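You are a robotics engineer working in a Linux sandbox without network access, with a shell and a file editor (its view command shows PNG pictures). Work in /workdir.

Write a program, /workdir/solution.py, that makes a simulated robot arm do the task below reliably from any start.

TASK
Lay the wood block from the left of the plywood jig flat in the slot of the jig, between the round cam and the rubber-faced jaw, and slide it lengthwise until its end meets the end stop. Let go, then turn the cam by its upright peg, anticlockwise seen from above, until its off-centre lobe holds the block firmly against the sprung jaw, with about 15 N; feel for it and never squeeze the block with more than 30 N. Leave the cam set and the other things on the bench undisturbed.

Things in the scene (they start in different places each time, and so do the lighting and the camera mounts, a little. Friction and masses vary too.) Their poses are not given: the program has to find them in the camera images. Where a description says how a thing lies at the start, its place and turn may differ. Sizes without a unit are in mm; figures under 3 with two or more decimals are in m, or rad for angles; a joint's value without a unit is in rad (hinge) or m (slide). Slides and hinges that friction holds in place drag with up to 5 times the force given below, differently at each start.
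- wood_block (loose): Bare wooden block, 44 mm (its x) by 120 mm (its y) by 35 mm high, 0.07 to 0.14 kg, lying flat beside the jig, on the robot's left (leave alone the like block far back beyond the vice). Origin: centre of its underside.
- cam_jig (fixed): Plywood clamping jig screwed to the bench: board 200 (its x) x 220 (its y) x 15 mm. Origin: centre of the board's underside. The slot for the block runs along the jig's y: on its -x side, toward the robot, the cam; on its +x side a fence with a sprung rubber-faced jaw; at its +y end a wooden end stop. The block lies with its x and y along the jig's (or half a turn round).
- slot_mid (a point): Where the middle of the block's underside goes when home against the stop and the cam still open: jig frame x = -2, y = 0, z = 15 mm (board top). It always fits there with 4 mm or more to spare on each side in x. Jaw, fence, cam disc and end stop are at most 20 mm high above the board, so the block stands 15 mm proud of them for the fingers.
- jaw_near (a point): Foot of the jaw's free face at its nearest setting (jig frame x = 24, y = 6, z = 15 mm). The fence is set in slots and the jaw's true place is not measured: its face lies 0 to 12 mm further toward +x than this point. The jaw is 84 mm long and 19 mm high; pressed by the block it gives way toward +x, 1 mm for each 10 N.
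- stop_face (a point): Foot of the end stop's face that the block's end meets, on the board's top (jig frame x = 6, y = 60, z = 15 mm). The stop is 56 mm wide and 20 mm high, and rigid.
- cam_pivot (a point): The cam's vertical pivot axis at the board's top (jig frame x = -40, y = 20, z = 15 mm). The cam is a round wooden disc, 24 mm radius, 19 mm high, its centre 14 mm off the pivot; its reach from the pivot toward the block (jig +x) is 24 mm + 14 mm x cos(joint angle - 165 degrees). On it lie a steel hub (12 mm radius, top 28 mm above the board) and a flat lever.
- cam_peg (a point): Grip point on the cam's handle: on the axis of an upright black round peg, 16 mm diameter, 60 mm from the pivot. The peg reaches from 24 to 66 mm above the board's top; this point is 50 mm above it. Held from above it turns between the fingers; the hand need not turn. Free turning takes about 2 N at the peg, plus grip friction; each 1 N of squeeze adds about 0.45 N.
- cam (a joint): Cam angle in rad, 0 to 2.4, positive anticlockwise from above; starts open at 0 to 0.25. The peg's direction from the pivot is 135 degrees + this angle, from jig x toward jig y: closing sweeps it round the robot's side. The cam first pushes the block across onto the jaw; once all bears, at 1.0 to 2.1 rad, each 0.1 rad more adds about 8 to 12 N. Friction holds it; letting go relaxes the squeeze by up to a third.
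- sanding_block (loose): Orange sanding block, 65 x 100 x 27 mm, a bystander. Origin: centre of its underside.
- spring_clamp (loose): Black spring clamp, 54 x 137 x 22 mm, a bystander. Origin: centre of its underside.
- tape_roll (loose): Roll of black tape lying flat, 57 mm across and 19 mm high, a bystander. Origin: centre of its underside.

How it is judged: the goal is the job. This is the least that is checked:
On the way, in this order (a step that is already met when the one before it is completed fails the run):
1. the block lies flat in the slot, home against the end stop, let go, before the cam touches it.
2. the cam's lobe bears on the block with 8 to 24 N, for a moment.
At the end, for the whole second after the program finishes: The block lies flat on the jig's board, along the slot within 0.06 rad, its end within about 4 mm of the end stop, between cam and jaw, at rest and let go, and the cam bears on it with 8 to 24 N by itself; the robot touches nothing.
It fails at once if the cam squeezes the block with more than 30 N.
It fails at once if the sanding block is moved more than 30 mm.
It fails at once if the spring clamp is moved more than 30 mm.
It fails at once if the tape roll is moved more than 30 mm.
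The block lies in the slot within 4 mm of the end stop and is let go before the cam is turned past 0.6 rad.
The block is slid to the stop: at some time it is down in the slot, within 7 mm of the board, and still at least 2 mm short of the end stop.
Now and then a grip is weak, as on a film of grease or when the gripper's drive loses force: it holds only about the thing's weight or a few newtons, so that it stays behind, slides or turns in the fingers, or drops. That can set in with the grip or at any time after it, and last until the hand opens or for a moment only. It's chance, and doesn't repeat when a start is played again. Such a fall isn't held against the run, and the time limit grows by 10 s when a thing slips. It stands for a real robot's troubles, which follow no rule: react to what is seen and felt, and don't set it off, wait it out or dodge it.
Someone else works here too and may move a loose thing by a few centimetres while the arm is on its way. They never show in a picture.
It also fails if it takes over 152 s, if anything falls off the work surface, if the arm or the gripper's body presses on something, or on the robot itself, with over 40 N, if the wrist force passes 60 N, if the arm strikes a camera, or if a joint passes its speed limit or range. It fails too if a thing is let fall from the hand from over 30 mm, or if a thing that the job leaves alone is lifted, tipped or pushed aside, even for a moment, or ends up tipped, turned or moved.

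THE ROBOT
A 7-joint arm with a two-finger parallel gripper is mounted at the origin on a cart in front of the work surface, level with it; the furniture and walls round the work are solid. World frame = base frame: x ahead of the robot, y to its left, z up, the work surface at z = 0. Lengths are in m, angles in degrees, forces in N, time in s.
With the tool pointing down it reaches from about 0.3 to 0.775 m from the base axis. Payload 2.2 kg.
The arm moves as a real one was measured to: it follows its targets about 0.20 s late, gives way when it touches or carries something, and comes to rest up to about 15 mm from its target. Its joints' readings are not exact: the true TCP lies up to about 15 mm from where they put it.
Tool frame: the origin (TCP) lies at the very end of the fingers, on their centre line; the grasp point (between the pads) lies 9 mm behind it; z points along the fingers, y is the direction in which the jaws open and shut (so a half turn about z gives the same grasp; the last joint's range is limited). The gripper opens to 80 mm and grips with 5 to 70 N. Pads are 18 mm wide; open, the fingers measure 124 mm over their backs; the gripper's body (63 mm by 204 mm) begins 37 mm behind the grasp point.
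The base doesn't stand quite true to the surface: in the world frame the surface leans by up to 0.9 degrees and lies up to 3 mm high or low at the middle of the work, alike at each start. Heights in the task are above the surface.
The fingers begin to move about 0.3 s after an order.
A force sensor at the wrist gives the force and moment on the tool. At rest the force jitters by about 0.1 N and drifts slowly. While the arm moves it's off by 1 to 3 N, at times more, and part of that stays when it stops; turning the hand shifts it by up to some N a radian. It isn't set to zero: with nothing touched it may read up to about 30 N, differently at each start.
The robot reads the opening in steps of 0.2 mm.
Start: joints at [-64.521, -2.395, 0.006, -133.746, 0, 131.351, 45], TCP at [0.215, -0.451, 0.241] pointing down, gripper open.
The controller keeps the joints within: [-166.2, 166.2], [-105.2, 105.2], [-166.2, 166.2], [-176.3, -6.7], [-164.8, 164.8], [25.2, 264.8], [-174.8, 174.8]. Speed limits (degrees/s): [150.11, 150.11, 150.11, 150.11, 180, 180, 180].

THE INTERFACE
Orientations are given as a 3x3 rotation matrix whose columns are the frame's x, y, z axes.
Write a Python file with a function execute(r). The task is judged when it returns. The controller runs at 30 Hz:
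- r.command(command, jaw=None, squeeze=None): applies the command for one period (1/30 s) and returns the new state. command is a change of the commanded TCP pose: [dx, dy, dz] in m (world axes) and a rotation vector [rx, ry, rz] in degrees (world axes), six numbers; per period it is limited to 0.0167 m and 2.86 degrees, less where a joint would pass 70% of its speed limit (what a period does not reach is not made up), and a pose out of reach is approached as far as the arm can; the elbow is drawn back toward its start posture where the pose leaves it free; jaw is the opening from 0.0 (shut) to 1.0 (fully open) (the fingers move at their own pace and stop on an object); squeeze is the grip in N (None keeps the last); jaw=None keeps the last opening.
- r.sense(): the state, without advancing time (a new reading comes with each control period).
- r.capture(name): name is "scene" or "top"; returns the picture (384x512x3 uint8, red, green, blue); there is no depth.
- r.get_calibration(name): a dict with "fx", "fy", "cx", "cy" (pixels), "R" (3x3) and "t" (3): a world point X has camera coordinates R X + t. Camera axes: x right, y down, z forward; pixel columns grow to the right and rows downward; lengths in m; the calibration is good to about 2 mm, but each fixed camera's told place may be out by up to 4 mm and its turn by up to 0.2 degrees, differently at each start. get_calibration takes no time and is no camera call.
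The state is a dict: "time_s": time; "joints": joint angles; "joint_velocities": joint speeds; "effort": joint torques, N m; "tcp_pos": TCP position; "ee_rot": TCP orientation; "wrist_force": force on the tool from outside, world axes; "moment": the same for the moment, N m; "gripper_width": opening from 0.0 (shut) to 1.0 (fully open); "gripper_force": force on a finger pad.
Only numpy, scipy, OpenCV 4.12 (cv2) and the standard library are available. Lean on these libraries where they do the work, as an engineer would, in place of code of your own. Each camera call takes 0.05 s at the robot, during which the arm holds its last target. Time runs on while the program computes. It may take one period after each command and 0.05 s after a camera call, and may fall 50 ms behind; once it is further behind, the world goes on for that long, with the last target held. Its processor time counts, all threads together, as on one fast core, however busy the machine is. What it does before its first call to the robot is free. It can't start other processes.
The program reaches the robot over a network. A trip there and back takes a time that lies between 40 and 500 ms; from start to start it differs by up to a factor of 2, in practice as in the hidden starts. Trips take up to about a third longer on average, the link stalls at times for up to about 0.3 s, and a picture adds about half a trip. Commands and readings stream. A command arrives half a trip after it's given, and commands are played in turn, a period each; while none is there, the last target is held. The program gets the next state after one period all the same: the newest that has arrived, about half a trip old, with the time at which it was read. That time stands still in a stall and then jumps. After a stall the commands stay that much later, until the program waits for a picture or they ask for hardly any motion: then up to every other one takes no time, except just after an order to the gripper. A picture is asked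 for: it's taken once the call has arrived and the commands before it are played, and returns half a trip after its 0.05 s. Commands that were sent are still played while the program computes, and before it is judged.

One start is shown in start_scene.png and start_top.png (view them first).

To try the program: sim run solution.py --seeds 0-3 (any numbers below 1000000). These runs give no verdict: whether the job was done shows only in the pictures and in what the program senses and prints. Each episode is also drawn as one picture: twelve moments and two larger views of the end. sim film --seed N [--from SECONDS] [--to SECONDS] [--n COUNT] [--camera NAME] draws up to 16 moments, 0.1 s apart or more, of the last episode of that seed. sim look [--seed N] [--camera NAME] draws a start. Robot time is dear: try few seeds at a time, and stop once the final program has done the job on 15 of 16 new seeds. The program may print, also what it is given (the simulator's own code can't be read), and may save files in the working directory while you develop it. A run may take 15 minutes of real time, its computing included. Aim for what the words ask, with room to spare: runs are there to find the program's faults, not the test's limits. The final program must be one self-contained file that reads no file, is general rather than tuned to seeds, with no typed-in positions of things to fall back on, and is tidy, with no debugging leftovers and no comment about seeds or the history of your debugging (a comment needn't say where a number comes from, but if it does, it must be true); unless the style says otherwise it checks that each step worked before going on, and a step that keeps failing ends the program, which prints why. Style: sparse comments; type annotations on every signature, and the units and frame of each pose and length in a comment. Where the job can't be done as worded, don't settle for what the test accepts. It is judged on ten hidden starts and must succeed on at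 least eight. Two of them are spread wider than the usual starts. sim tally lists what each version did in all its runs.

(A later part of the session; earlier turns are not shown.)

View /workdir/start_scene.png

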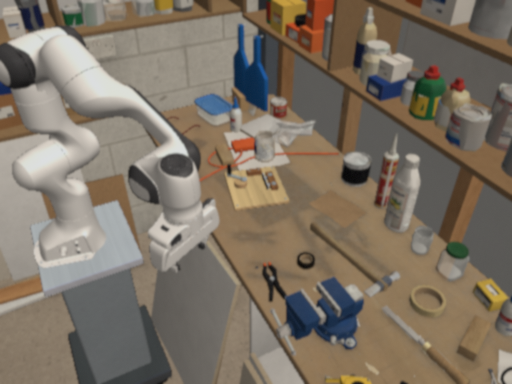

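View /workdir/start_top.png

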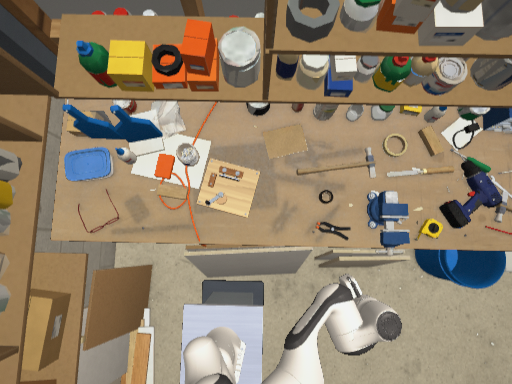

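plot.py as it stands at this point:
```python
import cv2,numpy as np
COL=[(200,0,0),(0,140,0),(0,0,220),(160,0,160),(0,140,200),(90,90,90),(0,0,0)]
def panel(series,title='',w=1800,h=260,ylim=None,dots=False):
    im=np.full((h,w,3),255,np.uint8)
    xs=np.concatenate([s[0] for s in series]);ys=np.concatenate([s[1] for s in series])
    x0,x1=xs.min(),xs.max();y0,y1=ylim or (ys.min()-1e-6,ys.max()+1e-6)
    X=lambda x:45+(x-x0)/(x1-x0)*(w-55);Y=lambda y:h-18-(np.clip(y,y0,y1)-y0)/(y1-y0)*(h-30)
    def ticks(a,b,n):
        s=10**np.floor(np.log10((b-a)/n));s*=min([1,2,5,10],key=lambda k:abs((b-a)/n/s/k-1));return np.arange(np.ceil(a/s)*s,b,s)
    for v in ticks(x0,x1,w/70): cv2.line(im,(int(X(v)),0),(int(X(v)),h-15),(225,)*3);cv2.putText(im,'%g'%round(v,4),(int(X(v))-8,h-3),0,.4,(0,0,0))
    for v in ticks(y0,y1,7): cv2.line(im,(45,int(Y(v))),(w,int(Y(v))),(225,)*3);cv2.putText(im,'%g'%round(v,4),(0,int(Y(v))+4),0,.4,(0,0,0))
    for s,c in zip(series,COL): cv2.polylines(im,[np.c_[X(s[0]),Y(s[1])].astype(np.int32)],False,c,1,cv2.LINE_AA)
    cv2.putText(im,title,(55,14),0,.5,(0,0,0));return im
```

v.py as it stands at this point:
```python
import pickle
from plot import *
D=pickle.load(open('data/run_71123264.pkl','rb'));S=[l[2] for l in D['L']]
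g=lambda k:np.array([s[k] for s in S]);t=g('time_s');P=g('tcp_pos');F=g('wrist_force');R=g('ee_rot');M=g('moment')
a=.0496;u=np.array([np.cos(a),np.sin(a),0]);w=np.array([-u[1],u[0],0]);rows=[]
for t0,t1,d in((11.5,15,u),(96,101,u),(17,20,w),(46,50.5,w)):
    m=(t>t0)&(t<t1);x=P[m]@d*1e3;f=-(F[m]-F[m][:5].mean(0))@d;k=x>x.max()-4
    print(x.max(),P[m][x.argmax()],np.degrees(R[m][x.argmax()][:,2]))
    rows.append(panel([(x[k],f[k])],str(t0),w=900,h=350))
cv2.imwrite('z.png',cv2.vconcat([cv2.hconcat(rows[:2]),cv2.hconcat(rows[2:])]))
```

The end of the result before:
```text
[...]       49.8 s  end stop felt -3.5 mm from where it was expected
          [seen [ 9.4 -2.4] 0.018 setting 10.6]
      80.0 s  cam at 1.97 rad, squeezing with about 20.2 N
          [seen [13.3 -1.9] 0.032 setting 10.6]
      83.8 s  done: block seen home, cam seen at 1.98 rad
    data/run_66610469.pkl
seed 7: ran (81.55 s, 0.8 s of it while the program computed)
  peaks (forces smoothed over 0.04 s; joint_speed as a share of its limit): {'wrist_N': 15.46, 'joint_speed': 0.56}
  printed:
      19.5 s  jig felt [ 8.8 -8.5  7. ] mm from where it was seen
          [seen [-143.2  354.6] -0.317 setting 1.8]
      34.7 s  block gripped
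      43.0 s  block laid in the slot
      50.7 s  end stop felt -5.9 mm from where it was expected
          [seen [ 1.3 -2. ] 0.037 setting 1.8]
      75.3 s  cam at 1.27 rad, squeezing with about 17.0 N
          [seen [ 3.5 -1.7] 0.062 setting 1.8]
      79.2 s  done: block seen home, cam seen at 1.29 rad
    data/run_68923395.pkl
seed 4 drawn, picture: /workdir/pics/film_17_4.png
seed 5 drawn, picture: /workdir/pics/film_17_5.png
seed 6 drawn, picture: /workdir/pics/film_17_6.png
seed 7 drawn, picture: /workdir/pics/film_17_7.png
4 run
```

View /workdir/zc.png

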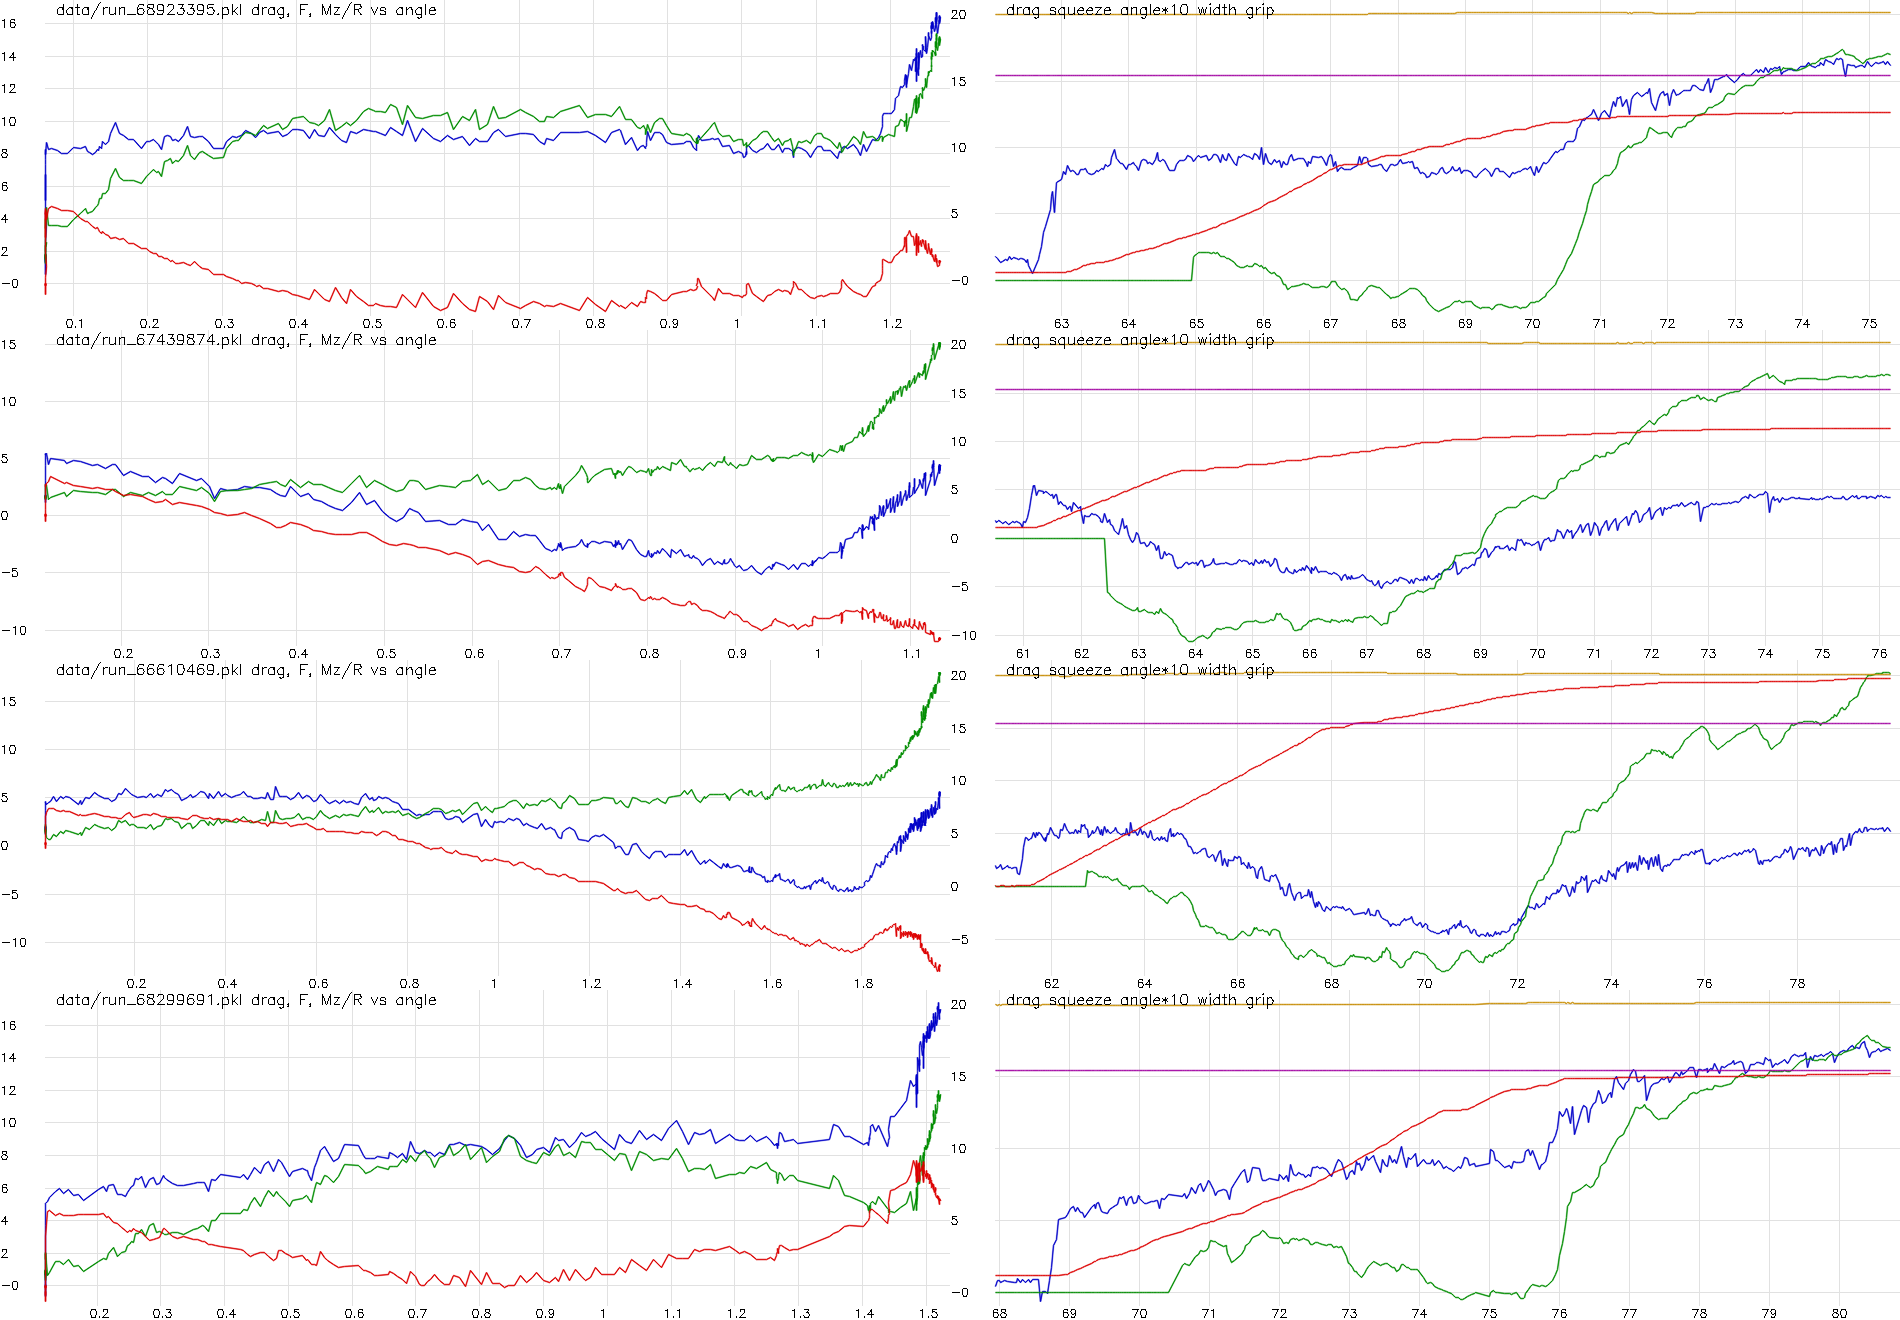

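```bash
cd /workdir; cat > v.py <<'E'
import pickle,glob
from plot import *
exec(open('p1.py').read())
rows=[];ims=[]
for f in ('68299691','67439874','66610469','68923395'):
    D=pickle.load(open(f'data/run_{f}.pkl','rb'));S=[l[2] for l in D['L']]
    g=lambda k:np.array([s[k] for s in S]);t=g('time_s');F=g('wrist_force');R=g('ee_rot');M=g('moment');q=g('joints');m=g('gripper_force')<.5
    yaw=np.unwrap(np.arctan2(R[:,1,0],R[:,0,0]))
    rows.append(cv2.hconcat([panel([(np.radians(q[m,6]),M[m,2])],'Mz vs q7',w=600,h=240),panel([(yaw[m],M[m,2])],'Mz vs yaw',w=600,h=240),panel([(t,M[:,2]),(t,np.radians(q[:,6])/5)],'Mz,q7/5 vs t',w=600,h=240)]))
    cam=Camera(D['cal']['top']);j,st,_=find_jig(cam,D['P'][0][2])
    u=cam.project(j.to_parent(grid((.09,.09),.0004)),.045).astype(np.float32)
    ims.append(cv2.remap(D['P'][-1][2],u,None,cv2.INTER_CUBIC)[::-1,::-1,::-1][:450,:450].copy());ims[-1][::25,::4]=0
cv2.imwrite('z.png',cv2.vconcat(rows+[cv2.hconcat(ims)]))
E
python3 v.py
```

View /workdir/z.png

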